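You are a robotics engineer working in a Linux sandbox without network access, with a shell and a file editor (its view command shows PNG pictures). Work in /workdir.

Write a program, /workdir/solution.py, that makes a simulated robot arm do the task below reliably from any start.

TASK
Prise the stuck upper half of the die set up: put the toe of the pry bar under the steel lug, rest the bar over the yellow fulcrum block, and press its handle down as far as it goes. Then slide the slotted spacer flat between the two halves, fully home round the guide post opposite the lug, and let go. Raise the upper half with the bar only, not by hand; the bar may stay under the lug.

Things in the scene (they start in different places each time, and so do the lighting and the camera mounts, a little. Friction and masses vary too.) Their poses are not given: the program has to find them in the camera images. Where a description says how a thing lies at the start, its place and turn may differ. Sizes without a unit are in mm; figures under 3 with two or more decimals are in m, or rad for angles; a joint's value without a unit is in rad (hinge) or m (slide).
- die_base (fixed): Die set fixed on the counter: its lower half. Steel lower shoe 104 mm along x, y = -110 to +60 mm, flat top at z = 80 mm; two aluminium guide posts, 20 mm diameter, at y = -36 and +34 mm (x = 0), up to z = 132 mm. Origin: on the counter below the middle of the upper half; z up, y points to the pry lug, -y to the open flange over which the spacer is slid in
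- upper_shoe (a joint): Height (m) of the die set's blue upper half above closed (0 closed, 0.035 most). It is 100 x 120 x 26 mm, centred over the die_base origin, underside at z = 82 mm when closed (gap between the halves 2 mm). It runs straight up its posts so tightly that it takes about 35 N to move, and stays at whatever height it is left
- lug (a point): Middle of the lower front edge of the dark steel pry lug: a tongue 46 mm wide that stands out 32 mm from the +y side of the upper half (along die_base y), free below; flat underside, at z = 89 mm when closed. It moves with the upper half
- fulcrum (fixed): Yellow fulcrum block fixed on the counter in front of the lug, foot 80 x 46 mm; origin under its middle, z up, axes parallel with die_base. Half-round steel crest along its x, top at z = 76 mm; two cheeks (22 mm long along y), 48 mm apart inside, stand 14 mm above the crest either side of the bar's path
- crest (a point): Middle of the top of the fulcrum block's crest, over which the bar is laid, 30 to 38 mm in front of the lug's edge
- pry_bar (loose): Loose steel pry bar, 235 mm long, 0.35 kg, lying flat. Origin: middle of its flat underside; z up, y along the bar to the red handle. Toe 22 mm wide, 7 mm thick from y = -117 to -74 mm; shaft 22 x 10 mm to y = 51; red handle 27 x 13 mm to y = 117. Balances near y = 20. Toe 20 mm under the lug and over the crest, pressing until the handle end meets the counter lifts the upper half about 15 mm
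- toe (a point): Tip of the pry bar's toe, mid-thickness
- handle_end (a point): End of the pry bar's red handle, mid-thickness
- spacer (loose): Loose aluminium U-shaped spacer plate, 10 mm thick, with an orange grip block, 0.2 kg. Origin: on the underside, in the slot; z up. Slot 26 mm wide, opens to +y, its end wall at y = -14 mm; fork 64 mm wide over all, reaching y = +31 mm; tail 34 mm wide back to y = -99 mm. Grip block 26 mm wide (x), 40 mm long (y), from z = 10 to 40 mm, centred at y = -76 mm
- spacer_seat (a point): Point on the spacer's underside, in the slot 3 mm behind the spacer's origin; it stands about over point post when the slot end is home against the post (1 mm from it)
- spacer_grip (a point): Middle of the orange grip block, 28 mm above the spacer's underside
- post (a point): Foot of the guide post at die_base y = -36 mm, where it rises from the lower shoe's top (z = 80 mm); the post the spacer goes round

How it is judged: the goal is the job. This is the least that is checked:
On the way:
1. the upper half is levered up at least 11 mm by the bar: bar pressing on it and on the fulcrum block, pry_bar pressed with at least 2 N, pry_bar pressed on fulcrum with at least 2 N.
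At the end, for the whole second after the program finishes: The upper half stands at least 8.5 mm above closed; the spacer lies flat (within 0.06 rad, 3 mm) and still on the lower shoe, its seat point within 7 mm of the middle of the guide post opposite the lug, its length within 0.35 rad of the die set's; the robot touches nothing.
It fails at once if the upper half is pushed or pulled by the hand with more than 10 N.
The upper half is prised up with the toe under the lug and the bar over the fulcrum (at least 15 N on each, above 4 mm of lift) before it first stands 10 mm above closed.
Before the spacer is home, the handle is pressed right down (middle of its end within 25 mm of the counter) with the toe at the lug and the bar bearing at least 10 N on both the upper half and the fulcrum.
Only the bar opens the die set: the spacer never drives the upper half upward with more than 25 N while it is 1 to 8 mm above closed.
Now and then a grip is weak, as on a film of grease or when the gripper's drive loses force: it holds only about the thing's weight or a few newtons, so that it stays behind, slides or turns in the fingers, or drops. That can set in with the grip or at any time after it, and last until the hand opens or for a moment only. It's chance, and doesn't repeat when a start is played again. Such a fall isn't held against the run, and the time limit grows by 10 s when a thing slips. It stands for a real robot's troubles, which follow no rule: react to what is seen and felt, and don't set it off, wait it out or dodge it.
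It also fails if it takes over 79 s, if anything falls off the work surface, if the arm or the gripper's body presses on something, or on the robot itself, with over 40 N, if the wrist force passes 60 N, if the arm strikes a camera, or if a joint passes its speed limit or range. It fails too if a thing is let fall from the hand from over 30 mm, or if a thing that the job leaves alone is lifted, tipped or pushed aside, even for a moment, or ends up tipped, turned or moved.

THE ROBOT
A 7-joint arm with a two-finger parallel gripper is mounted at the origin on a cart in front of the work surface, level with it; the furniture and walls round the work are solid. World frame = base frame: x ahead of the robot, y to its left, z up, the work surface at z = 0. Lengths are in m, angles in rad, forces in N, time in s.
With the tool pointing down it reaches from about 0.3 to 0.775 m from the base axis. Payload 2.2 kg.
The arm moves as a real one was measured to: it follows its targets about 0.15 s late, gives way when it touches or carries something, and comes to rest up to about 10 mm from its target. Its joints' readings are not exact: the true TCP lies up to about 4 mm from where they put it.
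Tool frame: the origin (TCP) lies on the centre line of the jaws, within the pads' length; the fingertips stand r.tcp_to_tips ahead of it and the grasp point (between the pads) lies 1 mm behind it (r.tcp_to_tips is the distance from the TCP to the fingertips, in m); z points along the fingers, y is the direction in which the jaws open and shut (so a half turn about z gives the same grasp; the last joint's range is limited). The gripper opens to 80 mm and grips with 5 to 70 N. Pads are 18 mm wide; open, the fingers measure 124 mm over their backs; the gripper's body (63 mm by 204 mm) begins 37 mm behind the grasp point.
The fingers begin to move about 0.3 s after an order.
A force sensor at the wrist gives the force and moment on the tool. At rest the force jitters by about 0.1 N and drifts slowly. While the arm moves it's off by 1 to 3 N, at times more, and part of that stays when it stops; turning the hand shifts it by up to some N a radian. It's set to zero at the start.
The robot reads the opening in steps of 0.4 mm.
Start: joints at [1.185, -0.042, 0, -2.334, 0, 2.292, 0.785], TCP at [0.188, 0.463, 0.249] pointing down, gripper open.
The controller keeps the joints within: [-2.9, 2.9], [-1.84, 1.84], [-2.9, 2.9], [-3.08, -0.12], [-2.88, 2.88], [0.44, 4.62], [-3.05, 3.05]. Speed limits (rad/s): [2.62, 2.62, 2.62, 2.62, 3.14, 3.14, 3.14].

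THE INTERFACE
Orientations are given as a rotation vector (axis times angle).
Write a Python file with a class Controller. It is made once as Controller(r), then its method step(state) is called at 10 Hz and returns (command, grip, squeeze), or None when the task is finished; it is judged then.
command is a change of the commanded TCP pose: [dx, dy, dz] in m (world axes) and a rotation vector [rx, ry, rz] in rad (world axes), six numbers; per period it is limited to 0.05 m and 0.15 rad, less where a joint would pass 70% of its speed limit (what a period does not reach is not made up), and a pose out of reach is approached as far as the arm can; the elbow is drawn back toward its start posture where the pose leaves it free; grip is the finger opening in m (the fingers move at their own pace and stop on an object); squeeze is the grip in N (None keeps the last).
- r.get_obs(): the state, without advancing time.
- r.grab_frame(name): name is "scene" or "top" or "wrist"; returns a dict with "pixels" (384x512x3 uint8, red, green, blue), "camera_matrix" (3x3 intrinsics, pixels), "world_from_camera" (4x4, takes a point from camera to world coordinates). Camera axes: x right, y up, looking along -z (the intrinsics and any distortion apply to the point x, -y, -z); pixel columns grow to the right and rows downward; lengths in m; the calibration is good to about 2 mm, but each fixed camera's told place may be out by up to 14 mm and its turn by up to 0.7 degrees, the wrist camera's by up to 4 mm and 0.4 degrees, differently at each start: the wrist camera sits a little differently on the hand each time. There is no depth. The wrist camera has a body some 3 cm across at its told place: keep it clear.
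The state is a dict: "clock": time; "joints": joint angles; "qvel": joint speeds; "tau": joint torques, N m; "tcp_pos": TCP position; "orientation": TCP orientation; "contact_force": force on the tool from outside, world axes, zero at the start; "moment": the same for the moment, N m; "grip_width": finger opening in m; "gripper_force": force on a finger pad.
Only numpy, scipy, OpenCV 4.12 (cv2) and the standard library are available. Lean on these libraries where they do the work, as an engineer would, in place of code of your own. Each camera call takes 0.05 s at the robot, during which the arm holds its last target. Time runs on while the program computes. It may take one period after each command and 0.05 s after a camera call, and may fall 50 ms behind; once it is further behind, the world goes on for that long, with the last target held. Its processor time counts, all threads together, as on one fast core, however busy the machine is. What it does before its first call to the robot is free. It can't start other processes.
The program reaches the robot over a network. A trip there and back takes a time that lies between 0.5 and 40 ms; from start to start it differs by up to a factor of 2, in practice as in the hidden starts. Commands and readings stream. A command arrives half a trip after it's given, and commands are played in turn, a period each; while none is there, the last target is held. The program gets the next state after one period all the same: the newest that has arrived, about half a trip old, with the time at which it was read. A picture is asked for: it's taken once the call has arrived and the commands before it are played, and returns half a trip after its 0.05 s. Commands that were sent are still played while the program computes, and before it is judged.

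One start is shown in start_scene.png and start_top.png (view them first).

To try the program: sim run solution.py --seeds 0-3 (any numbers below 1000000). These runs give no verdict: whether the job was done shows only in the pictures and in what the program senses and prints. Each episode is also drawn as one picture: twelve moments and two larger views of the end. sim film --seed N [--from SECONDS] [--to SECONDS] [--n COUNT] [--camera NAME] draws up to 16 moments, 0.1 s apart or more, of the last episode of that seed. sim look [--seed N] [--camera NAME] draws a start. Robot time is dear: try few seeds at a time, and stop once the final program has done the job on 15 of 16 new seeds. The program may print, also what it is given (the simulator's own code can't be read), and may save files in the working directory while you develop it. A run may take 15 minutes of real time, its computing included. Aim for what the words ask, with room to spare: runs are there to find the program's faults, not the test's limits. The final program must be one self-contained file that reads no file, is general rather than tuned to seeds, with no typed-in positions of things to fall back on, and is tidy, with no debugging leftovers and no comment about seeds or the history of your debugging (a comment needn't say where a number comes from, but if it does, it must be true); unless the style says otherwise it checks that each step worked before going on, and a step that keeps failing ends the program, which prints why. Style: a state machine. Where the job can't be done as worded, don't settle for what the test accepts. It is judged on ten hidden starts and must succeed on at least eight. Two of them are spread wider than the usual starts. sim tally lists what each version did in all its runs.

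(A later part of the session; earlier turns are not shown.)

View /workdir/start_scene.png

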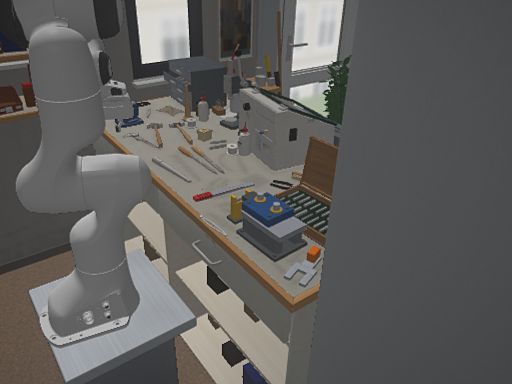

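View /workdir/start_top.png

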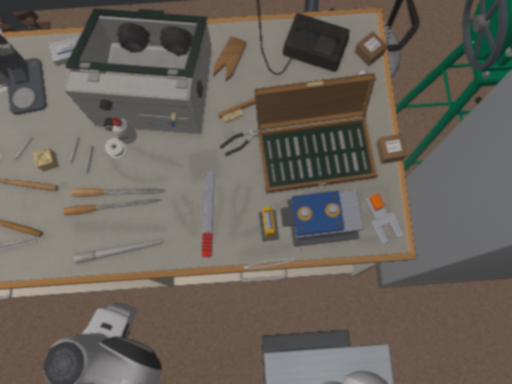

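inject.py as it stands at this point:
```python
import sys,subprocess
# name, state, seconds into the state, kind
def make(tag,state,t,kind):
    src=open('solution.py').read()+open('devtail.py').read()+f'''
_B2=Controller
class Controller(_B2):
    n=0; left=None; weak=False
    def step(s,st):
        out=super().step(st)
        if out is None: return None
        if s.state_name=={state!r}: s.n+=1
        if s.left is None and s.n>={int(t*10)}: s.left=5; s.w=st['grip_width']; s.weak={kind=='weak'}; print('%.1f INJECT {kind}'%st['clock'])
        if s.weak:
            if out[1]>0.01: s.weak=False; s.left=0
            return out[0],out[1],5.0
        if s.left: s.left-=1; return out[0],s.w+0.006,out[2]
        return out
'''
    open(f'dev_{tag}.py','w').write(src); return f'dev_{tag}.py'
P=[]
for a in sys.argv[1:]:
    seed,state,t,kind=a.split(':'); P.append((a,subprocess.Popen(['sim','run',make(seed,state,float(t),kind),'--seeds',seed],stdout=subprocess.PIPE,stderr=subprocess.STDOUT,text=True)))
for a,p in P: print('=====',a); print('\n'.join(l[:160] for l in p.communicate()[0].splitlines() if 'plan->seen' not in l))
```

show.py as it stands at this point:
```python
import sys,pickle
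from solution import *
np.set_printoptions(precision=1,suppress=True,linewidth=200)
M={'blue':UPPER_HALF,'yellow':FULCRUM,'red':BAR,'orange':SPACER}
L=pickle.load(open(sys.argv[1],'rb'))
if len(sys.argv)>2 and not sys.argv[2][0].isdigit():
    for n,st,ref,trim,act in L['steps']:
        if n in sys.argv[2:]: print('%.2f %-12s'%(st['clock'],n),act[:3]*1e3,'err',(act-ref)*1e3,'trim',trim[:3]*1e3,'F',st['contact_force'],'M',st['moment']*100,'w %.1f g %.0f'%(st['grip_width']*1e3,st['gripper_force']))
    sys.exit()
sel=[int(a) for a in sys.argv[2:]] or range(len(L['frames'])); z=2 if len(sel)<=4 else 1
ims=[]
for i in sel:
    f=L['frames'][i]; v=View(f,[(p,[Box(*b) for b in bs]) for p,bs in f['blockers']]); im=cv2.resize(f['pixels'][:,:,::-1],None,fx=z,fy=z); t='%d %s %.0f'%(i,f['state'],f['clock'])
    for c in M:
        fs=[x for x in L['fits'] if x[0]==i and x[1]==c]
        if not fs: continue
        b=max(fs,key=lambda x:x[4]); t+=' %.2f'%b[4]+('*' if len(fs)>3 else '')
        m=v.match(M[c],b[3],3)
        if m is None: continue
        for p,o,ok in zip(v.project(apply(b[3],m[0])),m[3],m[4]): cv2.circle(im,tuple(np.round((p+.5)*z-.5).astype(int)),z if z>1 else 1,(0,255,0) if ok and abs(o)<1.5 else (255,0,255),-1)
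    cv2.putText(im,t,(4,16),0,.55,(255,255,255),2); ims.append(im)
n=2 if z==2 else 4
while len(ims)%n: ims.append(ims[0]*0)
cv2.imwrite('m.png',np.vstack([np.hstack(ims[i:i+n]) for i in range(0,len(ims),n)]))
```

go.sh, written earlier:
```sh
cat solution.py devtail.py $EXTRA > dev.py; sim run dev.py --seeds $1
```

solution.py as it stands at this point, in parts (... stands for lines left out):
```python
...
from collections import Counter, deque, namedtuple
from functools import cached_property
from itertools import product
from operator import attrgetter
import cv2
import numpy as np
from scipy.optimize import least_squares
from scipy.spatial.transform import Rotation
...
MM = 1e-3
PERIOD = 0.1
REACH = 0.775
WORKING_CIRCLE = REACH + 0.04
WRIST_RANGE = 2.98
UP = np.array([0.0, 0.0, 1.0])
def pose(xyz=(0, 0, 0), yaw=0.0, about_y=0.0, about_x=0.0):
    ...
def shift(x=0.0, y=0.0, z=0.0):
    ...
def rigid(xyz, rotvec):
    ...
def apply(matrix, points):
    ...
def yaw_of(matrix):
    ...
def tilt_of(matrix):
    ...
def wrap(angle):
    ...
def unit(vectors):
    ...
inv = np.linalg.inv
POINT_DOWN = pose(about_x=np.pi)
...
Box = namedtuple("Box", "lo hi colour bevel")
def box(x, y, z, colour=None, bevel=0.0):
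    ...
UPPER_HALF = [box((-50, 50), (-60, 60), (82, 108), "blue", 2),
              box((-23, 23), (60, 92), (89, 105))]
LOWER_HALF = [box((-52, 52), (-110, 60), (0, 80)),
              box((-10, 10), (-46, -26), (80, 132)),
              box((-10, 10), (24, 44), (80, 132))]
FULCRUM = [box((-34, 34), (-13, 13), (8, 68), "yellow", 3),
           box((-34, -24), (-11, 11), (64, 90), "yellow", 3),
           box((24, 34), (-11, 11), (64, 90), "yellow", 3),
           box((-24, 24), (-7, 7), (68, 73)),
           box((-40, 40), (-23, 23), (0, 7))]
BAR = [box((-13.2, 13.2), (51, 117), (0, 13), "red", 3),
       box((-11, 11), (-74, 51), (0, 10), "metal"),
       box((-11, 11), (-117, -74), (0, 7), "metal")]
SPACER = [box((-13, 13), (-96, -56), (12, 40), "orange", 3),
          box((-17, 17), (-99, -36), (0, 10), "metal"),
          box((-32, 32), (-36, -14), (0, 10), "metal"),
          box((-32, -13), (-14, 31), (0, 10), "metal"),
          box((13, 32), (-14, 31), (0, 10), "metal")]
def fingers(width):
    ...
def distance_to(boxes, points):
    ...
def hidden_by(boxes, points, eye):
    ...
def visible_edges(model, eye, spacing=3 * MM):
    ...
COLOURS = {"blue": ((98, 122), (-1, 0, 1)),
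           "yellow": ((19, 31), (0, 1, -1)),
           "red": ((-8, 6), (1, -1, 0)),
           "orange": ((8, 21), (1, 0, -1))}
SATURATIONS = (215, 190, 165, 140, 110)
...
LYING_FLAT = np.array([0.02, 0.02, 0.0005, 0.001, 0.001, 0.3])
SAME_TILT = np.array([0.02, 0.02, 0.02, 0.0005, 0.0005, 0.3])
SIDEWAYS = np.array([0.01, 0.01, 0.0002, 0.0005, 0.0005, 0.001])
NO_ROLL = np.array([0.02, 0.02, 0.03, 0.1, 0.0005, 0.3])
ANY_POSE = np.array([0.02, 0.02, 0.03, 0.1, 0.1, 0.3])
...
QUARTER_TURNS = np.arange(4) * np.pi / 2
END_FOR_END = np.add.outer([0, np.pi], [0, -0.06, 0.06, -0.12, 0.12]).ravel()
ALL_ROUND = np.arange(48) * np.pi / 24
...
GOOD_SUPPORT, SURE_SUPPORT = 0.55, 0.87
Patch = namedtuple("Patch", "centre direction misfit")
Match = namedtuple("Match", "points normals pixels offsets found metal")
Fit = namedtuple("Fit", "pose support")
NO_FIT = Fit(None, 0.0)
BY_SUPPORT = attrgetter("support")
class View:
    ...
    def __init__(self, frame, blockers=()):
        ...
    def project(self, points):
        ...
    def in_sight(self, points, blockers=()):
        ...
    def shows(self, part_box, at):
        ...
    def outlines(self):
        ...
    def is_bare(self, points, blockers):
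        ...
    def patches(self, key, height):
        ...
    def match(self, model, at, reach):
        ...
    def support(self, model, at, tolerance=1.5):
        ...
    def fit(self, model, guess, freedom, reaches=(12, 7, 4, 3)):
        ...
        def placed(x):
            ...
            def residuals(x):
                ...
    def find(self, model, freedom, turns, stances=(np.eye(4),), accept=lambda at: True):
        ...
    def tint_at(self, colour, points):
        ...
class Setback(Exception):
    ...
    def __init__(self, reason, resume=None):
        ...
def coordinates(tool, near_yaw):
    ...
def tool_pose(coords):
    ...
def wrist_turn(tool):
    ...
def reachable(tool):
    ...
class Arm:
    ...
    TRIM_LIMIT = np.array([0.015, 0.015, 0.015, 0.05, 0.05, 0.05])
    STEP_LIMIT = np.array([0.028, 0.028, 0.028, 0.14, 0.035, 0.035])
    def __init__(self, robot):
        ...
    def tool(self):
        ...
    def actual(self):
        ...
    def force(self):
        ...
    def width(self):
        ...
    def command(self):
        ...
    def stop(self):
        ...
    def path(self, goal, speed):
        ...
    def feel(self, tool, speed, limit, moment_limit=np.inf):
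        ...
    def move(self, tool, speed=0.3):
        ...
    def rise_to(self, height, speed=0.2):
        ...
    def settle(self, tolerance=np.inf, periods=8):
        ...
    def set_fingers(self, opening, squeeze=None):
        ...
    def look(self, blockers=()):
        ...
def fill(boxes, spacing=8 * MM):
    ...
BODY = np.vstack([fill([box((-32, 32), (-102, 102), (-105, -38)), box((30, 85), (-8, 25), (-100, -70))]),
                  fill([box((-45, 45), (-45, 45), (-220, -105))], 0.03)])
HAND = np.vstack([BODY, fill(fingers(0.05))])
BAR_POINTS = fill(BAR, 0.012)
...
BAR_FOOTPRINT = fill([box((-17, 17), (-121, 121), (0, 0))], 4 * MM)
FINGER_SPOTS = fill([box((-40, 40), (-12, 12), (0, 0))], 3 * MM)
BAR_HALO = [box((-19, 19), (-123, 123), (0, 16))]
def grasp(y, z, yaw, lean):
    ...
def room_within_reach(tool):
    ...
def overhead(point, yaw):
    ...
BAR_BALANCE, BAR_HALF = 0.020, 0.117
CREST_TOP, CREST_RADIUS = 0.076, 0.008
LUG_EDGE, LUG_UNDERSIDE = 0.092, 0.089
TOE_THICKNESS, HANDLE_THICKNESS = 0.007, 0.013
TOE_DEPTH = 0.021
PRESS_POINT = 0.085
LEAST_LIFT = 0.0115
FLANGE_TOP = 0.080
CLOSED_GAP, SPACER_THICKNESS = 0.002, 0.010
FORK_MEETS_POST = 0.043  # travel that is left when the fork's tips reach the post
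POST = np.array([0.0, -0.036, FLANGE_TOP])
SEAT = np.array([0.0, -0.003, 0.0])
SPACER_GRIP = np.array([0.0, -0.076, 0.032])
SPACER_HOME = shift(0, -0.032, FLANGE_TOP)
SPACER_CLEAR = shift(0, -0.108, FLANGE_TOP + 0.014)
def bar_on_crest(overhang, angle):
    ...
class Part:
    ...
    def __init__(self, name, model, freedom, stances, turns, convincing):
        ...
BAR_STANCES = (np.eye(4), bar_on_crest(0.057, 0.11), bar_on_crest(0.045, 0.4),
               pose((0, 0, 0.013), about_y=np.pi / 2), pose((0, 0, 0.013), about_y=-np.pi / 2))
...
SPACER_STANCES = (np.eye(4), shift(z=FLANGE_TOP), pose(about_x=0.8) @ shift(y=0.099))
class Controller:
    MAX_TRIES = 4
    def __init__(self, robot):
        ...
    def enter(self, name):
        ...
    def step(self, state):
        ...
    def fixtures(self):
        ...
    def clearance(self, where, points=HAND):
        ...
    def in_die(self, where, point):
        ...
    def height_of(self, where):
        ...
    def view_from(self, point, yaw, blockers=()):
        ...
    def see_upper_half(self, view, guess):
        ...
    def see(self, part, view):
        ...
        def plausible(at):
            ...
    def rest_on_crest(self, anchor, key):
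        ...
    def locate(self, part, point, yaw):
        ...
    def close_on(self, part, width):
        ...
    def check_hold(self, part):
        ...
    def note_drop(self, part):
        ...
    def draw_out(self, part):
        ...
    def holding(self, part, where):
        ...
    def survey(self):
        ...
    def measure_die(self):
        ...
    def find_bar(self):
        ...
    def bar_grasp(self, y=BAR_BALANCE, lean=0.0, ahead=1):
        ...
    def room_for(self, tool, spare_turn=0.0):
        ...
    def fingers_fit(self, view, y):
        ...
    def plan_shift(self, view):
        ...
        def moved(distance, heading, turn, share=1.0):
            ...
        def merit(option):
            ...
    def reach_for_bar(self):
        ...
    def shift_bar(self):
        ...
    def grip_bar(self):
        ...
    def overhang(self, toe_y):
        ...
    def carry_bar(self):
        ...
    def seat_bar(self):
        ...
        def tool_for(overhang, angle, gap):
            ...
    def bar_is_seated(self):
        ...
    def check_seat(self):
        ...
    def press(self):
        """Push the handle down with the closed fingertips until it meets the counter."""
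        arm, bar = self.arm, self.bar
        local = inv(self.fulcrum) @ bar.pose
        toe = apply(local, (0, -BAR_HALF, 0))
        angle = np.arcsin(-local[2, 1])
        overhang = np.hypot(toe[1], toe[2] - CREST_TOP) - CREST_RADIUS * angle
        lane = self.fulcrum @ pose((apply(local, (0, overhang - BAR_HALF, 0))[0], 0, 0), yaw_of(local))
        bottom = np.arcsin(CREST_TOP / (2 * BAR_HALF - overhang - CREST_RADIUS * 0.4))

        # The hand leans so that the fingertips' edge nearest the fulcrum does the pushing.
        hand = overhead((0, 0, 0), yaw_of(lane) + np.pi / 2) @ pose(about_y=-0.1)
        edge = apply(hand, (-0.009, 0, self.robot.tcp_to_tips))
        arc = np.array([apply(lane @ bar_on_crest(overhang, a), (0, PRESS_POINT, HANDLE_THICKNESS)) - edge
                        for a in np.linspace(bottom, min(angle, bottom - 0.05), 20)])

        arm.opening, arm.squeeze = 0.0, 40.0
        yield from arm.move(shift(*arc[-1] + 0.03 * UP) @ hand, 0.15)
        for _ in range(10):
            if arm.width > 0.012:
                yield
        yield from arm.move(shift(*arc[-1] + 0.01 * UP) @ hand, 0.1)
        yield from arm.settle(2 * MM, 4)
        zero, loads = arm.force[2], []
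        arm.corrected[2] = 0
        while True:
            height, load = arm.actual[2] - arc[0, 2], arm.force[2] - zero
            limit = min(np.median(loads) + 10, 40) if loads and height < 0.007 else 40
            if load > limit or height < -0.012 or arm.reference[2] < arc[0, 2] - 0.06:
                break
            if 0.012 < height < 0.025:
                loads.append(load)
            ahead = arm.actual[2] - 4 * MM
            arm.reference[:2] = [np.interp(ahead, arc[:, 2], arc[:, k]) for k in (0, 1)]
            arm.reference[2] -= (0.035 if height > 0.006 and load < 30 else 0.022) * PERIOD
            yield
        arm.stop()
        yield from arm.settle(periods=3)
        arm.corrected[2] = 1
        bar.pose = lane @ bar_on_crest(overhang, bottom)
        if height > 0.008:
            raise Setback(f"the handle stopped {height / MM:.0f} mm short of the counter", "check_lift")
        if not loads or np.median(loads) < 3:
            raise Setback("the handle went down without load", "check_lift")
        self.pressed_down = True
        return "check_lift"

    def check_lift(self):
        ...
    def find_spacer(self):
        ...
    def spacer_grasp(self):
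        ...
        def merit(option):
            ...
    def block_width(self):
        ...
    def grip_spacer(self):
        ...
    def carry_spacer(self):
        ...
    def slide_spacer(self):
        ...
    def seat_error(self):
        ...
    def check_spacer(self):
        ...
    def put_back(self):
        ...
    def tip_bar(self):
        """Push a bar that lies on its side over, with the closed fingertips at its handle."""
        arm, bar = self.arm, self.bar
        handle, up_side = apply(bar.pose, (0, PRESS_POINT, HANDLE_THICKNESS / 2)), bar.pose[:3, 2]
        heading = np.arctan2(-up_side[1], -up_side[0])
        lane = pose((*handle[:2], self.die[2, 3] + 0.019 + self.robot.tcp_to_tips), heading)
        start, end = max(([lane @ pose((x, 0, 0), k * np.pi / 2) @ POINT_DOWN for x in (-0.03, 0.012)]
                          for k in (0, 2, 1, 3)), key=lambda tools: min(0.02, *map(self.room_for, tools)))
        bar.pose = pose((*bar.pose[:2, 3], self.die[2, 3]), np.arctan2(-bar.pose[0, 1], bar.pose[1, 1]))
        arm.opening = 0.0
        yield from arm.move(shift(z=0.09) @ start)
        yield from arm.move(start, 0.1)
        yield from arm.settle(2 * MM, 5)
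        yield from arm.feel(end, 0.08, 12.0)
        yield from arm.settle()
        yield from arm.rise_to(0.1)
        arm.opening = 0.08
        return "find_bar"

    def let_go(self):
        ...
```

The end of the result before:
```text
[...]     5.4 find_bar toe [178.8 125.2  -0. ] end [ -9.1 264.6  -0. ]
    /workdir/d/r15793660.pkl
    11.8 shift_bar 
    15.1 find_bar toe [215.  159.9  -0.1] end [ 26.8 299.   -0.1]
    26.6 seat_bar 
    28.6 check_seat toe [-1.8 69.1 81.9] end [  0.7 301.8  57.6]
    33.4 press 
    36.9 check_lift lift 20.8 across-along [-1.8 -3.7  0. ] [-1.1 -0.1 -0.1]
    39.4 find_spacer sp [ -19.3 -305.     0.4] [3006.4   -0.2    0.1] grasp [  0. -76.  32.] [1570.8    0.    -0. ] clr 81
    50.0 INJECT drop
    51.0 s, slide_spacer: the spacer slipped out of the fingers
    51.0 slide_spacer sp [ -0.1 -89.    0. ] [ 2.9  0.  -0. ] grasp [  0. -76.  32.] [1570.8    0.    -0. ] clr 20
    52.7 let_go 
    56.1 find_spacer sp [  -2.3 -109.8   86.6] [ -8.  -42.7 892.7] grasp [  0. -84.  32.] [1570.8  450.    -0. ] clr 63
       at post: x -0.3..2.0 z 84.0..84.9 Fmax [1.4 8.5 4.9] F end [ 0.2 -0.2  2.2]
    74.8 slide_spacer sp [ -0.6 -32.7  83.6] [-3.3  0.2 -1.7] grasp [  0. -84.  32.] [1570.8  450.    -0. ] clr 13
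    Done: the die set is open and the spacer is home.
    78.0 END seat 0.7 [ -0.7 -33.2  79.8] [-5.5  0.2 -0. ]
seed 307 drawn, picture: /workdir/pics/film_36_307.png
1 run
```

```bash
cd /workdir; cat > t9.py <<'E'
import pickle,glob,sys,numpy as np,itertools,os
for fn in sorted(sys.argv[1:],key=os.path.getmtime):
    S=pickle.load(open(fn,'rb'))['steps']; o=[]
    for n,g in itertools.groupby(S,key=lambda s:s[0]):
        g=list(g); F=np.array([s[1]['contact_force'] for s in g]); k=3 if n in('check_lift',) else 0
        if n=='check_lift': F=F[8:]
        if n!='survey' and len(F): o.append('%s:%.1fs/%.0f'%(n.replace('_bar','B').replace('_spacer','S').replace('check','ck').replace('measure_',''),g[-1][1]['clock']-g[0][1]['clock']+.1,np.linalg.norm(F,axis=1).max()))
    print(fn[-10:-4],' '.join(o))
E
python3 t9.py d/r15[67]?????.pkl d/r1520*.pkl d/r1524*.pkl
python3 - <<'E'
import pickle,numpy as np
S=pickle.load(open('d/r15793660.pkl','rb'))['steps']
t=np.array([s[1]['clock'] for s in S]); print([(S[i][0],round(t[i],1),round(t[i+1]-t[i],1)) for i in np.where(np.diff(t)>.35)[0]])
E
cp solution.py keep.py; sed -i 's/heading = np.arctan2(-up_side\[1\], -up_side\[0\])/heading = np.arctan2(up_side[1], up_side[0])/' solution.py; python3 inject.py 300:carry_bar:2.2:drop; cp keep.py solution.py
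```

```text
152093 die:3.3s/3 findB:2.1s/3 shiftB:6.8s/11 findB:3.4s/2 gripB:3.8s/10 carryB:3.0s/5 seatB:4.8s/4 ck_seat:1.7s/2 press:4.8s/29 ck_lift:3.5s/2 findS:2.3s/3 gripS:3.9s/2 carryS:4.0s/4 slideS:5.1s/10 ckS:2.6s/2
152086 die:3.2s/2 findB:2.3s/3 shiftB:6.0s/14 findB:2.8s/3 gripB:3.8s/18 carryB:2.7s/7 seatB:4.8s/7 ck_seat:2.0s/2 press:4.5s/28 ck_lift:3.5s/2 findS:2.6s/2 gripS:3.9s/7 carryS:4.8s/7 slideS:5.7s/11 ckS:2.6s/3
152089 die:3.2s/3 findB:2.3s/2 gripB:3.8s/9 carryB:3.2s/5 seatB:4.9s/8 ck_seat:2.0s/1 press:4.7s/28 ck_lift:3.5s/3 findS:1.8s/4 gripS:3.9s/2 carryS:1.2s/4 put_back:2.5s/3 let_go:1.7s/3 findS:1.1s/1 gripS:3.9s/2 carryS:3.1s/4 slideS:5.2s/8 ckS:2.6s/3
152433 die:3.0s/3 findB:2.2s/4 shiftB:6.0s/11 findB:2.7s/4 gripB:3.8s/12 carryB:3.3s/7 seatB:4.8s/6 ck_seat:2.0s/3 press:4.7s/29 ck_lift:3.5s/6 findS:2.4s/6 gripS:3.9s/5 carryS:4.4s/5 slideS:5.5s/11 ckS:2.6s/2
678167 die:3.9s/3 findB:3.3s/3 gripB:3.7s/42 carryB:4.3s/6 seatB:4.9s/7 ck_seat:1.6s/2 press:5.2s/30 ck_lift:3.5s/3 findS:2.6s/3 gripS:3.9s/3 carryS:3.7s/5 slideS:5.2s/7 ckS:2.6s/2
675832 die:3.0s/3 findB:2.2s/3 shiftB:6.0s/11 findB:2.8s/3 gripB:3.8s/12 carryB:2.9s/6 seatB:4.8s/8 ck_seat:2.0s/2 press:5.2s/29 ck_lift:3.5s/4 findS:2.2s/3 gripS:3.9s/3 carryS:3.1s/5 let_go:1.7s/3 findS:2.4s/3 gripS:5.6s/2 carryS:4.2s/4 slideS:5.3s/6 ckS:3.4s/2
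675956 die:3.5s/3 findB:3.2s/3 shiftB:6.0s/9 findB:2.7s/3 gripB:3.8s/11 carryB:4.3s/5 seatB:3.3s/5 let_go:1.8s/2 findB:1.4s/2 gripB:3.7s/2 carryB:2.8s/10 seatB:4.9s/8 ck_seat:2.0s/2 press:4.6s/29 ck_lift:3.5s/3 findS:2.3s/4 gripS:3.9s/3 carryS:1.1s/4 put_back:1.6s/3 let_go:1.7s/2 findS:1.3s/3 gripS:4.2s/3 carryS:4.5s/4 slideS:5.2s/9 ckS:2.6s/3
676540 die:3.3s/4 findB:2.7s/2 shiftB:6.7s/8 findB:2.6s/4 gripB:3.8s/11 carryB:0.7s/2 let_go:2.1s/6 findB:1.1s/2 gripB:3.9s/13 carryB:2.7s/5 let_go:1.7s/2 findB:1.2s/2 gripB:4.4s/10 carryB:3.1s/6 seatB:2.6s/8 put_back:4.4s/21 let_go:2.0s/4 findB:1.4s/2 gripB:3.9s/9 carryB:3.1s/6 seatB:2.6s/4 put_back:3.4s/5 let_go:2.0s/3 findB:1.3s/2 gripB:3.8s/11 carryB:3.2s/5 seatB:2.7s/7 put_back:5.2s/24 let_go:2.0s/4 findB:1.3s/2 gripB:3.8s/11 carryB:3.2s/5 seatB:2.8s/10
793645 die:3.3s/4 findB:2.5s/3 gripB:3.8s/14 carryB:2.9s/5 let_go:1.7s/2 findB:0.8s/2 gripB:4.3s/3 carryB:2.6s/5 seatB:5.2s/13 ck_seat:2.1s/2 press:4.6s/30 ck_lift:3.5s/5 findS:2.3s/3 gripS:3.9s/3 carryS:3.5s/3 slideS:5.4s/11 ckS:2.6s/2
795904 die:3.1s/3 findB:2.0s/4 gripB:3.8s/12 carryB:0.6s/4 let_go:2.2s/7 findB:1.1s/2 gripB:3.8s/12 carryB:3.0s/7 let_go:1.7s/2 findB:1.3s/2 gripB:3.8s/12 carryB:2.2s/5 seatB:5.0s/13 ck_seat:2.0s/3 press:4.7s/32 ck_lift:3.5s/4 findS:2.7s/5 gripS:3.9s/2 carryS:3.9s/4 slideS:5.4s/9 ckS:2.6s/3
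792722 die:3.5s/3 findB:2.7s/2 shiftB:6.7s/8 findB:2.6s/3 gripB:3.9s/11 carryB:3.3s/5 let_go:1.7s/2 findB:1.3s/2 tipB:5.9s/5 findB:3.0s/3 gripB:3.9s/14 carryB:2.5s/6 seatB:5.1s/12 ck_seat:2.0s/2 press:4.5s/31 ck_lift:3.5s/3 findS:2.2s/3 gripS:3.9s/2 carryS:3.4s/4 slideS:5.5s/12 ckS:2.5s/3
793660 die:3.2s/3 findB:2.0s/5 shiftB:6.5s/13 findB:3.3s/3 gripB:3.7s/30 carryB:3.0s/7 seatB:4.9s/6 ck_seat:2.0s/1 press:4.7s/28 ck_lift:3.5s/3 findS:2.6s/3 gripS:5.4s/3 carryS:4.5s/4 slideS:1.6s/2 let_go:1.7s/3 findS:3.4s/2 gripS:8.3s/2 carryS:4.8s/4 slideS:5.6s/9 ckS:3.4s/3
[('measure_die', np.float64(0.2), np.float64(0.7)), ('shift_bar', np.float64(5.4), np.float64(0.4)), ('grip_spacer', np.float64(39.4), np.float64(1.7)), ('find_spacer', np.float64(54.1), np.float64(1.0)), ('grip_spacer', np.float64(56.1), np.float64(3.5))]
===== 300:carry_bar:2.2:drop
seed 300: stopped at 79.00 s: out of time (79.0 s, 3.24 s of it while the program computed)
  peaks (forces smoothed over 0.04 s; joint_speed as a share of its limit): {'wrist_N': 31.59, 'joint_speed': 0.62}
  printed:
    0.2 survey 
    3.5 measure_die die [496.6  47.6  -1.5] [-74.4  -0.    0.1] ful [  0.1 130.9   0. ]
       shift [ 62.8 -16.9  -0. ] [ 0.  0. -0.] grasp [  0. -60.   8.] [1570.8    0.    -0. ] room 28 com [508.1 257.3  -1.5]
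    6.2 find_bar toe [128.2 245.6  -0.1] end [-97.8 184.7  -0.1]
    /workdir/d/r15877337.pkl
    12.8 shift_bar 
    15.4 find_bar toe [128.7 312.9  -0.1] end [-97.5 252.7  -0.1]
    21.4 INJECT drop
    22.4 s, carry_bar: the bar slipped out of the fingers
    24.1 let_go 
    25.4 s, find_bar: the bar lies on its side
    25.4 find_bar toe [ 41.2 144.6  25.8] end [-57.8 355.8   6.7]
    32.1 tip_bar 
    35.0 s, find_bar: the bar lies on its side
    35.0 find_bar toe [ 44.1 148.   26.7] end [-85.3 342.1   8.1]
    40.9 tip_bar 
    43.8 find_bar toe [ 49.4 152.2   0. ] end [-124.7  308.6   -0. ]
    57.5 seat_bar 
    59.5 check_seat toe [-6.  75.8 79.6] end [ -6.1 309.3  64.3]
    65.0 press 
    68.5 check_lift lift 24.7 across-along [-3.1  0.5  0. ] [-0.7 -0.1 -0.1]
    70.7 find_spacer sp [  22.3 -243.5    0.8] [1217.4   -0.1    0.3] grasp [  0. -76.  32.] [ 0.  0. -0.] clr 95
seed 300 drawn, picture: /workdir/pics/film_37_300.png
1 run
```

```bash
cd /workdir && cat -n solution.py | sed -n 1,480p
```

```bash
cd /workdir && cat -n solution.py | sed -n 480,1000p
```

```bash
cd /workdir && cat go.sh devtail.py show.py t9.py ed.py; python3 show.py d/r15678167.pkl grip_bar | head -90
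```

```text
     1	"""Prise a die set open with a pry bar, then slide a slotted spacer round its guide post.
     2	
     3	Parts are found by fitting box models to the edges in the camera pictures.  The job is a
     4	state machine: each state is a generator that yields once per control period, checks its
     5	own result and returns the state to go to next.  Units are m, rad, N and s; poses are 4x4
     6	matrices.
     7	"""
     8	from collections import Counter, deque, namedtuple
     9	from functools import cached_property
    10	from itertools import product
    11	from operator import attrgetter
    12	
    13	import cv2
    14	import numpy as np
    15	from scipy.optimize import least_squares
    16	from scipy.spatial.transform import Rotation
    17	
    18	cv2.setNumThreads(1)
    19	
    20	MM = 1e-3
    21	PERIOD = 0.1
    22	REACH = 0.775
    23	WORKING_CIRCLE = REACH + 0.04
    24	WRIST_RANGE = 2.98
    25	UP = np.array([0.0, 0.0, 1.0])
    26	
    27	
    28	# ---------------------------------------------------------------------------- geometry
    29	
    30	def pose(xyz=(0, 0, 0), yaw=0.0, about_y=0.0, about_x=0.0):
    31	    matrix = np.eye(4)
    32	    matrix[:3, :3] = Rotation.from_euler("ZYX", [yaw, about_y, about_x]).as_matrix()
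    33	    matrix[:3, 3] = xyz
    34	    return matrix
    35	
    36	
    37	def shift(x=0.0, y=0.0, z=0.0):
    38	    matrix = np.eye(4)
    39	    matrix[:3, 3] = x, y, z
    40	    return matrix
    41	
    42	
    43	def rigid(xyz, rotvec):
    44	    matrix = shift(*xyz)
    45	    matrix[:3, :3] = Rotation.from_rotvec(rotvec).as_matrix()
    46	    return matrix
    47	
    48	
    49	def apply(matrix, points):
    50	    return np.asarray(points) @ matrix[:3, :3].T + matrix[:3, 3]
    51	
    52	
    53	def yaw_of(matrix):
    54	    return np.arctan2(matrix[1, 0], matrix[0, 0])
    55	
    56	
    57	def tilt_of(matrix):
    58	    return np.arccos(np.clip(matrix[2, 2], -1, 1))
    59	
    60	
    61	def wrap(angle):
    62	    return (angle + np.pi) % (2 * np.pi) - np.pi
    63	
    64	
    65	def unit(vectors):
    66	    return vectors / (np.linalg.norm(vectors, axis=-1, keepdims=True) + 1e-12)
    67	
    68	
    69	inv = np.linalg.inv
    70	POINT_DOWN = pose(about_x=np.pi)
    71	
    72	# ------------------------------------------------------------------------------- parts
    73	
    74	# colour: a key of COLOURS, "metal" (any edge will do) or None (it only hides other things).
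    75	Box = namedtuple("Box", "lo hi colour bevel")
    76	
    77	
    78	def box(x, y, z, colour=None, bevel=0.0):
    79	    """A box from its three ranges in mm."""
    80	    lo, hi = np.array([x, y, z], float).T * MM
    81	    return Box(lo, hi, colour, bevel * MM)
    82	
    83	
    84	# The first box of each model is the coloured one by which the part is recognised.
    85	UPPER_HALF = [box((-50, 50), (-60, 60), (82, 108), "blue", 2),
    86	              box((-23, 23), (60, 92), (89, 105))]
    87	LOWER_HALF = [box((-52, 52), (-110, 60), (0, 80)),
    88	              box((-10, 10), (-46, -26), (80, 132)),
    89	              box((-10, 10), (24, 44), (80, 132))]
    90	FULCRUM = [box((-34, 34), (-13, 13), (8, 68), "yellow", 3),
    91	           box((-34, -24), (-11, 11), (64, 90), "yellow", 3),
    92	           box((24, 34), (-11, 11), (64, 90), "yellow", 3),
    93	           box((-24, 24), (-7, 7), (68, 73)),
    94	           box((-40, 40), (-23, 23), (0, 7))]
    95	BAR = [box((-13.2, 13.2), (51, 117), (0, 13), "red", 3),
    96	       box((-11, 11), (-74, 51), (0, 10), "metal"),
    97	       box((-11, 11), (-117, -74), (0, 7), "metal")]
    98	SPACER = [box((-13, 13), (-96, -56), (12, 40), "orange", 3),
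    99	          box((-17, 17), (-99, -36), (0, 10), "metal"),
   100	          box((-32, 32), (-36, -14), (0, 10), "metal"),
   101	          box((-32, -13), (-14, 31), (0, 10), "metal"),
   102	          box((13, 32), (-14, 31), (0, 10), "metal")]
   103	
   104	
   105	def fingers(width):
   106	    """Both fingers in the tool frame."""
   107	    half = width / 2 / MM
   108	    return [box((-11, 11), (half - 2, half + 22), (-38, 9)),
   109	            box((-11, 11), (-half - 22, -half + 2), (-38, 9))]
   110	
   111	
   112	def distance_to(boxes, points):
   113	    """Distance of each point from the nearest box."""
   114	    gaps = [np.maximum(np.maximum(b.lo - points, points - b.hi), 0) for b in boxes]
   115	    return np.linalg.norm(gaps, axis=2).min(axis=0)
   116	
   117	
   118	def hidden_by(boxes, points, eye):
   119	    """Which points have one of the boxes between them and the eye."""
   120	    hidden = np.zeros(len(points), bool)
   121	    sight = eye - points + 1e-12
   122	    for b in boxes:
   123	        t0, t1 = (b.lo - points) / sight, (b.hi - points) / sight
   124	        enter, leave = np.minimum(t0, t1).max(axis=1), np.maximum(t0, t1).min(axis=1)
   125	        hidden |= (enter < leave) & (leave > 0.005) & (enter < 1)
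   126	    return hidden
   127	
   128	
   129	def visible_edges(model, eye, spacing=3 * MM):
   130	    """Points on the edges seen from eye, with tangent, outward normal and 'is metal'."""
   131	    rows = []
   132	    for b in model:
   133	        if b.colour is None:
   134	            continue
   135	        metal = b.colour == "metal"
   136	        others = [o for o in model if o is not b]
   137	        found = []
   138	        for along, s1, s2 in product(range(3), (-1, 1), (-1, 1)):
   139	            across = [(along + 1) % 3, (along + 2) % 3]
   140	            signs = np.array([s1, s2])
   141	            corner = np.where(signs > 0, b.hi[across], b.lo[across])
   142	            facing = signs * (eye[across] - corner) > 0
   143	            if not facing.any() or (facing.all() and not metal) or (metal and along == 2):
   144	                continue
   145	            normal = unit(signs * (1.0 if facing.all() else np.abs(eye[across] - corner)[::-1]))
   146	            steps = np.arange(b.lo[along] + b.bevel + MM, b.hi[along] - b.bevel - MM, spacing)
   147	            row = np.zeros((len(steps), 10))
   148	            row[:, along] = steps
   149	            row[:, across] = corner + b.bevel * (normal - signs)
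   150	            row[:, 3 + along] = 1
   151	            row[:, 6 + np.array(across)] = normal
   152	            row[:, 9] = metal
   153	            found.append(row)
   154	        found = np.vstack(found)
   155	        keep = ~hidden_by(others, found[:, :3], eye)
   156	        if metal:
   157	            keep &= distance_to(others, found[:, :3]) > 0.2 * MM
   158	        rows.append(found[keep])
   159	    rows = np.vstack(rows)
   160	    return rows[:, :3], rows[:, 3:6], rows[:, 6:9], rows[:, 9] > 0
   161	
   162	
   163	# -------------------------------------------------------------------------- perception
   164	
   165	# OpenCV hue range, and the RGB mix that is high on that colour.
   166	COLOURS = {"blue": ((98, 122), (-1, 0, 1)),
   167	           "yellow": ((19, 31), (0, 1, -1)),
   168	           "red": ((-8, 6), (1, -1, 0)),
   169	           "orange": ((8, 21), (1, 0, -1))}
   170	SATURATIONS = (215, 190, 165, 140, 110)
   171	
   172	# How far a fit may stray from its guess: x, y, z and turns about x, y, z of the part.
   173	LYING_FLAT = np.array([0.02, 0.02, 0.0005, 0.001, 0.001, 0.3])
   174	SAME_TILT = np.array([0.02, 0.02, 0.02, 0.0005, 0.0005, 0.3])
   175	SIDEWAYS = np.array([0.01, 0.01, 0.0002, 0.0005, 0.0005, 0.001])
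   176	NO_ROLL = np.array([0.02, 0.02, 0.03, 0.1, 0.0005, 0.3])
   177	ANY_POSE = np.array([0.02, 0.02, 0.03, 0.1, 0.1, 0.3])
   178	
   179	# The yaws at which a part is tried on a patch of its colour.
   180	QUARTER_TURNS = np.arange(4) * np.pi / 2
   181	END_FOR_END = np.add.outer([0, np.pi], [0, -0.06, 0.06, -0.12, 0.12]).ravel()
   182	ALL_ROUND = np.arange(48) * np.pi / 24
   183	
   184	# Shares of a model's edges that the picture confirms.
   185	GOOD_SUPPORT, SURE_SUPPORT = 0.55, 0.87
   186	
   187	Patch = namedtuple("Patch", "centre direction misfit")
   188	Match = namedtuple("Match", "points normals pixels offsets found metal")
   189	Fit = namedtuple("Fit", "pose support")
   190	NO_FIT = Fit(None, 0.0)
   191	BY_SUPPORT = attrgetter("support")
   192	
   193	
   194	class View:
   195	    """One picture.  blockers are (pose, boxes) pairs that may hide the part looked for."""
   196	
   197	    def __init__(self, frame, blockers=()):
   198	        self.rgb = cv2.GaussianBlur(frame["pixels"].astype(np.float32), (0, 0), 0.7)
   199	        self.hsv = cv2.cvtColor(np.ascontiguousarray(frame["pixels"]), cv2.COLOR_RGB2HSV)
   200	        self.matrix = frame["camera_matrix"]
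   201	        self.camera = frame["world_from_camera"] @ POINT_DOWN
   202	        self.eye = self.camera[:3, 3]
   203	        self.blockers = list(blockers)
   204	
   205	    def project(self, points):
   206	        pixels = (points - self.eye) @ self.camera[:3, :3] @ self.matrix.T
   207	        return pixels[:, :2] / np.maximum(pixels[:, 2:], 1e-3)
   208	
   209	    def in_sight(self, points, blockers=()):
   210	        """Which points lie within the picture with nothing known in front of them."""
   211	        pixels = self.project(points)
   212	        seen = np.all((pixels > 3) & (pixels < np.array(self.rgb.shape[1::-1]) - 4), axis=1)
   213	        for where, boxes in (*self.blockers, *blockers):
   214	            local = inv(where)
   215	            seen &= ~hidden_by(boxes, apply(local, points), apply(local, self.eye))
   216	        return seen
   217	
   218	    def shows(self, part_box, at):
   219	        """Whether the middle of a box lies within the picture."""
   220	        pixel = self.project(apply(at, [(part_box.lo + part_box.hi) / 2]))[0]
   221	        return bool(np.all(pixel > 0) and np.all(pixel < self.rgb.shape[1::-1]))
   222	
   223	    @cached_property
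   224	    def outlines(self):
   225	        """Mask of the sharp edges, which bare counter does not have."""
   226	        grey = np.log(cv2.GaussianBlur(self.rgb.mean(axis=2), (0, 0), 1.0) + 15)
   227	        slope = np.hypot(*np.gradient(grey))
   228	        return cv2.dilate((slope > 0.05).astype(np.uint8), np.ones((3, 3), np.uint8))
   229	
   230	    def is_bare(self, points, blockers):
   231	        """Whether these points on the counter are free of things, as far as can be seen."""
   232	        columns, rows = self.project(points[self.in_sight(points, blockers)]).astype(int).T
   233	        return self.outlines[rows, columns].sum() < 4
   234	
   235	    def patches(self, key, height):
   236	        """The patches of colour that could be the box key at this height, most vivid first."""
   237	        first, last = COLOURS[key.colour][0]
   238	        hued = ((self.hsv[..., 0].astype(int) - first) % 180 <= last - first) & (self.hsv[..., 2] > 40)
   239	        expected = np.sort((key.hi - key.lo)[:2])
   240	        to_ray = self.camera[:3, :3] @ inv(self.matrix)
   241	        found = []
   242	        for saturation in SATURATIONS:
   243	            mask = (hued & (self.hsv[..., 1] >= saturation)).astype(np.uint8)
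   244	            mask = cv2.morphologyEx(mask, cv2.MORPH_CLOSE, np.ones((7, 7), np.uint8))
   245	            for contour in cv2.findContours(mask, cv2.RETR_EXTERNAL, cv2.CHAIN_APPROX_SIMPLE)[0]:
   246	                cut_off = contour.min() == 0 or np.any(contour[:, 0] >= np.array(mask.shape[::-1]) - 1)
   247	                if cut_off or cv2.contourArea(contour) < 30:
   248	                    continue
   249	                rays = np.c_[contour[:, 0], np.ones(len(contour))] @ to_ray.T
   250	                flat = self.eye + rays * ((height - self.eye[2]) / rays[:, 2:])
   251	                middle, sides, angle = cv2.minAreaRect((flat[:, :2] / MM).astype(np.float32))
   252	                centre = np.r_[np.array(middle) * MM, height]
   253	                ratio = np.sort(sides) * MM / expected
   254	                if ratio.min() > 0.45 and ratio.max() < 1.9 and np.hypot(*centre[:2]) < REACH + 0.13:
   255	                    direction = np.radians(angle) + (sides[1] > sides[0]) * np.pi / 2
   256	                    patch = Patch(centre, direction, np.abs(np.log(ratio)).sum())
   257	                    twins = [k for k, p in enumerate(found) if np.linalg.norm(p.centre - centre) < 8 * MM]
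   258	                    if not twins:
   259	                        found.append(patch)
   260	                    elif patch.misfit < found[twins[0]].misfit:
   261	                        found[twins[0]] = patch
   262	        return found
   263	
   264	    def match(self, model, at, reach):
   265	        """Search across each model edge, reach pixels either way, for the picture's edge."""
   266	        points, tangents, normals, metal = visible_edges(model, apply(inv(at), self.eye))
   267	        world = apply(at, points)
   268	        pixels = self.project(world)
   269	        keep = self.in_sight(world)
   270	        if keep.sum() < 12:
   271	            return None
   272	        points, pixels, metal = points[keep], pixels[keep], metal[keep]
   273	        along = unit(self.project(apply(at, points + MM * tangents[keep])) - pixels)
   274	        across = np.c_[-along[:, 1], along[:, 0]]
   275	        outward = self.project(apply(at, points + MM * normals[keep])) - pixels
   276	        across *= np.where(np.sum(across * outward, axis=1) < 0, -1, 1)[:, None]
   277	
   278	        steps = np.arange(-reach - 1, reach + 1.01, 0.5)
   279	        grid = (pixels[:, None] + steps[:, None] * across[:, None]).astype(np.float32)
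   280	        profile = cv2.remap(self.rgb, grid, None, cv2.INTER_LINEAR, borderMode=cv2.BORDER_REPLICATE)
   281	        tint = profile @ np.float32(COLOURS[model[0].colour][1]) / (profile.sum(axis=2) + 20)
   282	        tint_drop = (tint[:, :-4] - tint[:, 4:]) / 0.07
   283	        contrast = np.linalg.norm(profile[:, :-4] - profile[:, 4:], axis=2) / 7
   284	        strength = np.where(metal[:, None], contrast, tint_drop)
   285	        steps = steps[2:-2]
   286	        peak = np.zeros_like(strength, bool)
   287	        peak[:, 1:-1] = (strength[:, 1:-1] >= strength[:, :-2]) & (strength[:, 1:-1] > strength[:, 2:])
   288	        merit = np.sqrt(np.maximum(strength, 0)) * (peak & (strength > 1)) / (1 + (steps / reach) ** 2)
   289	        best = np.clip(merit.argmax(axis=1), 1, len(steps) - 2)
   290	        before, top, after = (strength[np.arange(len(best)), best + k] for k in (-1, 0, 1))
   291	        refine = (after - before) / np.maximum(2 * top - before - after, 1e-6) / 4
   292	        offsets = steps[best] + np.clip(refine, -0.25, 0.25)
   293	        return Match(points, across, pixels + offsets[:, None] * across, offsets, merit.max(axis=1) > 0, metal)
   294	
   295	    def support(self, model, at, tolerance=1.5):
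   296	        """Share of the model's visible edges that the picture confirms."""
   297	        matched = self.match(model, at, tolerance + 1.5)
   298	        if matched is None:
   299	            return 0.0
   300	        return np.sum(matched.found & (np.abs(matched.offsets) <= tolerance)) / max(len(matched.found), 60)
   301	
   302	    def fit(self, model, guess, freedom, reaches=(12, 7, 4, 3)):
   303	        """Pull the model from the guess onto the picture's edges.
   304	
   305	        Besides the pose it fits how far blur shifts coloured and metal edges outward,
   306	        which would otherwise pass for a change of distance.
   307	        """
   308	        pivot = shift(*(model[0].lo + model[0].hi) / 2)
   309	        start, back = guess @ pivot, inv(pivot)
   310	
   311	        def placed(x):
   312	            return start @ rigid(*np.split(x[:6] * freedom, 2)) @ back
   313	
   314	        x = np.zeros(8)
   315	        for reach in reaches:
   316	            matched = self.match(model, placed(x), reach)
   317	            if matched is None or matched.found.sum() < 12:
   318	                return Fit(guess, 0.0)
   319	            edge = Match(*(column[matched.found] for column in matched))
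   320	
   321	            def residuals(x):
   322	                errors = np.sum((self.project(apply(placed(x), edge.points)) - edge.pixels) * edge.normals, axis=1)
   323	                errors += 0.5 * np.where(edge.metal, x[6], x[7])
   324	                scale = reach / 4
   325	                return np.r_[np.sign(errors) * scale * np.sqrt(np.log1p((errors / scale) ** 2)), x]
   326	
   327	            x = least_squares(residuals, x, method="lm", max_nfev=54, xtol=1e-3, ftol=1e-3).x
   328	        return Fit(placed(x), self.support(model, placed(x)))
   329	
   330	    def find(self, model, freedom, turns, stances=(np.eye(4),), accept=lambda at: True):
   331	        """Find a part by its coloured box, trying each stance at these turns from its long side."""
   332	        key = model[0]
   333	        pixels = self.matrix[0, 0] / self.eye[2] * 4 * MM
   334	        reaches = [max(least, round(k * pixels)) for least, k in ((5, 2), (4, 1.2), (3, 0.7), (3, 0.4))]
   335	        best = NO_FIT
   336	        for stance in stances:
   337	            anchor = apply(stance, (key.lo + key.hi) / 2)
   338	            for centre, direction, _ in self.patches(key, anchor[2])[:4]:
   339	                guesses = [pose(centre, direction - np.pi / 2 + turn) @ shift(*-anchor) @ stance for turn in turns]
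   340	                guesses.sort(key=lambda guess: -self.support(model, guess, max(2.0, pixels)))
   341	                for guess in guesses[:5]:
   342	                    fit = self.fit(model, guess, freedom, reaches)
   343	                    if fit.support > best.support and accept(fit.pose):
   344	                        best = fit
   345	                    if best.support > SURE_SUPPORT:
   346	                        return best
   347	        return best
   348	
   349	    def tint_at(self, colour, points):
   350	        """How strongly the picture shows the colour at these points, on average."""
   351	        grid = self.project(points)[None].astype(np.float32)
   352	        rgb = cv2.remap(self.rgb, grid, None, cv2.INTER_LINEAR)[0]
   353	        return np.mean(rgb @ COLOURS[colour][1] / (rgb.sum(axis=1) + 20))
   354	
   355	
   356	# ------------------------------------------------------------------------------ motion
   357	
   358	class Setback(Exception):
   359	    """A step did not work; the job goes on from the named state."""
   360	
   361	    def __init__(self, reason, resume=None):
   362	        super().__init__(reason)
   363	        self.resume = resume
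   364	
   365	
   366	def coordinates(tool, near_yaw):
   367	    """x, y, z, yaw and two tilts of a tool pose, with the yaw nearest to near_yaw."""
   368	    yaw, about_y, about_x = Rotation.from_matrix((tool @ POINT_DOWN)[:3, :3]).as_euler("ZYX")
   369	    return np.r_[tool[:3, 3], near_yaw + wrap(yaw - near_yaw), about_y, about_x]
   370	
   371	
   372	def tool_pose(coords):
   373	    return pose(coords[:3], *coords[3:]) @ POINT_DOWN
   374	
   375	
   376	def wrist_turn(tool):
   377	    """About how far from the middle of its range the last joint stands in this tool pose."""
   378	    return wrap(yaw_of(tool) - np.arctan2(tool[1, 3], tool[0, 3]) - np.pi / 4)
   379	
   380	
   381	def reachable(tool):
   382	    """Coordinates of a tool pose, with the yaw that the last joint can turn to."""
   383	    turn = wrist_turn(tool)
   384	    coords = coordinates(tool, np.arctan2(tool[1, 3], tool[0, 3]) + np.pi / 4 + turn)
   385	    coords[3] += np.clip(turn, -WRIST_RANGE, WRIST_RANGE) - turn
   386	    return coords
   387	
   388	
   389	class Arm:
   390	    """Makes the TCP follow a reference.  PI feedback makes up for the joints' friction."""
   391	
   392	    TRIM_LIMIT = np.array([0.015, 0.015, 0.015, 0.05, 0.05, 0.05])
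   393	    STEP_LIMIT = np.array([0.028, 0.028, 0.028, 0.14, 0.035, 0.035])
   394	
   395	    def __init__(self, robot):
   396	        self.robot = robot
   397	        self.state = robot.get_obs()
   398	        self.reference = reachable(self.tool)
   399	        self.sent = self.reference.copy()
   400	        self.history = deque([self.reference.copy()] * 4, maxlen=4)
   401	        self.trim = np.zeros(6)
   402	        self.corrected = np.ones(6)
   403	        self.opening, self.squeeze = 0.08, 20.0
   404	        self.held_width = None
   405	        self.camera_mount = inv(self.tool) @ robot.grab_frame("wrist")["world_from_camera"]
   406	
   407	    @property
   408	    def tool(self):
   409	        return rigid(self.state["tcp_pos"], self.state["orientation"])
   410	
   411	    @property
   412	    def actual(self):
   413	        return coordinates(self.tool, self.reference[3])
   414	
   415	    @property
   416	    def force(self):
   417	        return np.array(self.state["contact_force"])
   418	
   419	    @property
   420	    def width(self):
   421	        return self.state["grip_width"]
   422	
   423	    def command(self):
   424	        """This period's command, grip and squeeze."""
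   425	        pace = np.abs(self.history[-1] - self.history[0])
   426	        error = np.zeros(6)
   427	        if pace[:3].max() < 0.026 and pace[3:].max() < 0.09:
   428	            expected = 0.2 * self.history[0] + 0.8 * self.history[1]
   429	            error = np.clip(self.corrected * (expected - self.actual), -self.TRIM_LIMIT / 2, self.TRIM_LIMIT / 2)
   430	            error[:3][(np.abs(self.force) > 7) & (error[:3] * self.force < 0)] = 0  # never push harder
   431	            self.trim = np.clip(self.trim + 0.28 * error, -self.TRIM_LIMIT, self.TRIM_LIMIT)
   432	        self.history.append(self.reference.copy())
   433	        change = self.reference + self.trim + 0.55 * error - self.sent
   434	        change /= max(1.0, np.linalg.norm(change[:3]) / 0.045, np.linalg.norm(change[3:]) / 0.148)
   435	        turn = tool_pose(self.sent + change)[:3, :3] @ tool_pose(self.sent)[:3, :3].T
   436	        self.sent = self.sent + change
   437	        return np.r_[change[:3], Rotation.from_matrix(turn).as_rotvec()], self.opening, self.squeeze
   438	
   439	    def stop(self):
   440	        """Take the present pose as the reference, which lets go of any contact force."""
   441	        self.reference = self.actual
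   442	        self.history.extend([self.reference.copy()] * 4)
   443	
   444	    def path(self, goal, speed):
   445	        """References for a straight move with gentle start and stop."""
   446	        start = self.reference.copy()
   447	        change = goal - start
   448	        periods = max(np.linalg.norm(change[:3]) / (speed * PERIOD), *np.abs(change) / self.STEP_LIMIT)
   449	        ramp = np.hanning(7 if speed > 0.1 else 4)[1:-1]
   450	        progress = np.cumsum(np.convolve(np.ones(max(1, int(np.ceil(periods)))), ramp))
   451	        return start + np.outer(progress / progress[-1], change)
   452	
   453	    def feel(self, tool, speed, limit, moment_limit=np.inf):
   454	        """Move to a tool pose.  Stops and returns True if force or moment builds up."""
   455	        force, moment = self.force, self.state["moment"]
   456	        for self.reference in self.path(reachable(tool), speed):
   457	            yield
   458	            growing = np.linalg.norm(self.force) > np.linalg.norm(force) - 3
   459	            if (growing and np.linalg.norm(self.force - force) > limit
   460	                    or np.linalg.norm(self.state["moment"] - moment) > moment_limit):
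   461	                self.stop()
   462	                return True
   463	        return False
   464	
   465	    def move(self, tool, speed=0.3):
   466	        """Move to a tool pose through free space."""
   467	        if (yield from self.feel(tool, speed, 18.0)):
   468	            raise Setback("ran into something")
   469	
   470	    def rise_to(self, height, speed=0.2):
   471	        if self.reference[2] < height:
   472	            yield from self.move(shift(z=height - self.reference[2]) @ tool_pose(self.reference), speed)
   473	
   474	    def settle(self, tolerance=np.inf, periods=8):
   475	        """Wait until the arm is nearly still and within tolerance of its reference."""
   476	        for _ in range(periods):
   477	            before = self.actual
   478	            yield
   479	            levers = np.array([1, 1, 1, 0.12, 0.12, 0.12])
   480	            if (np.abs((self.actual - before) * levers).max() < 0.8 * MM
```

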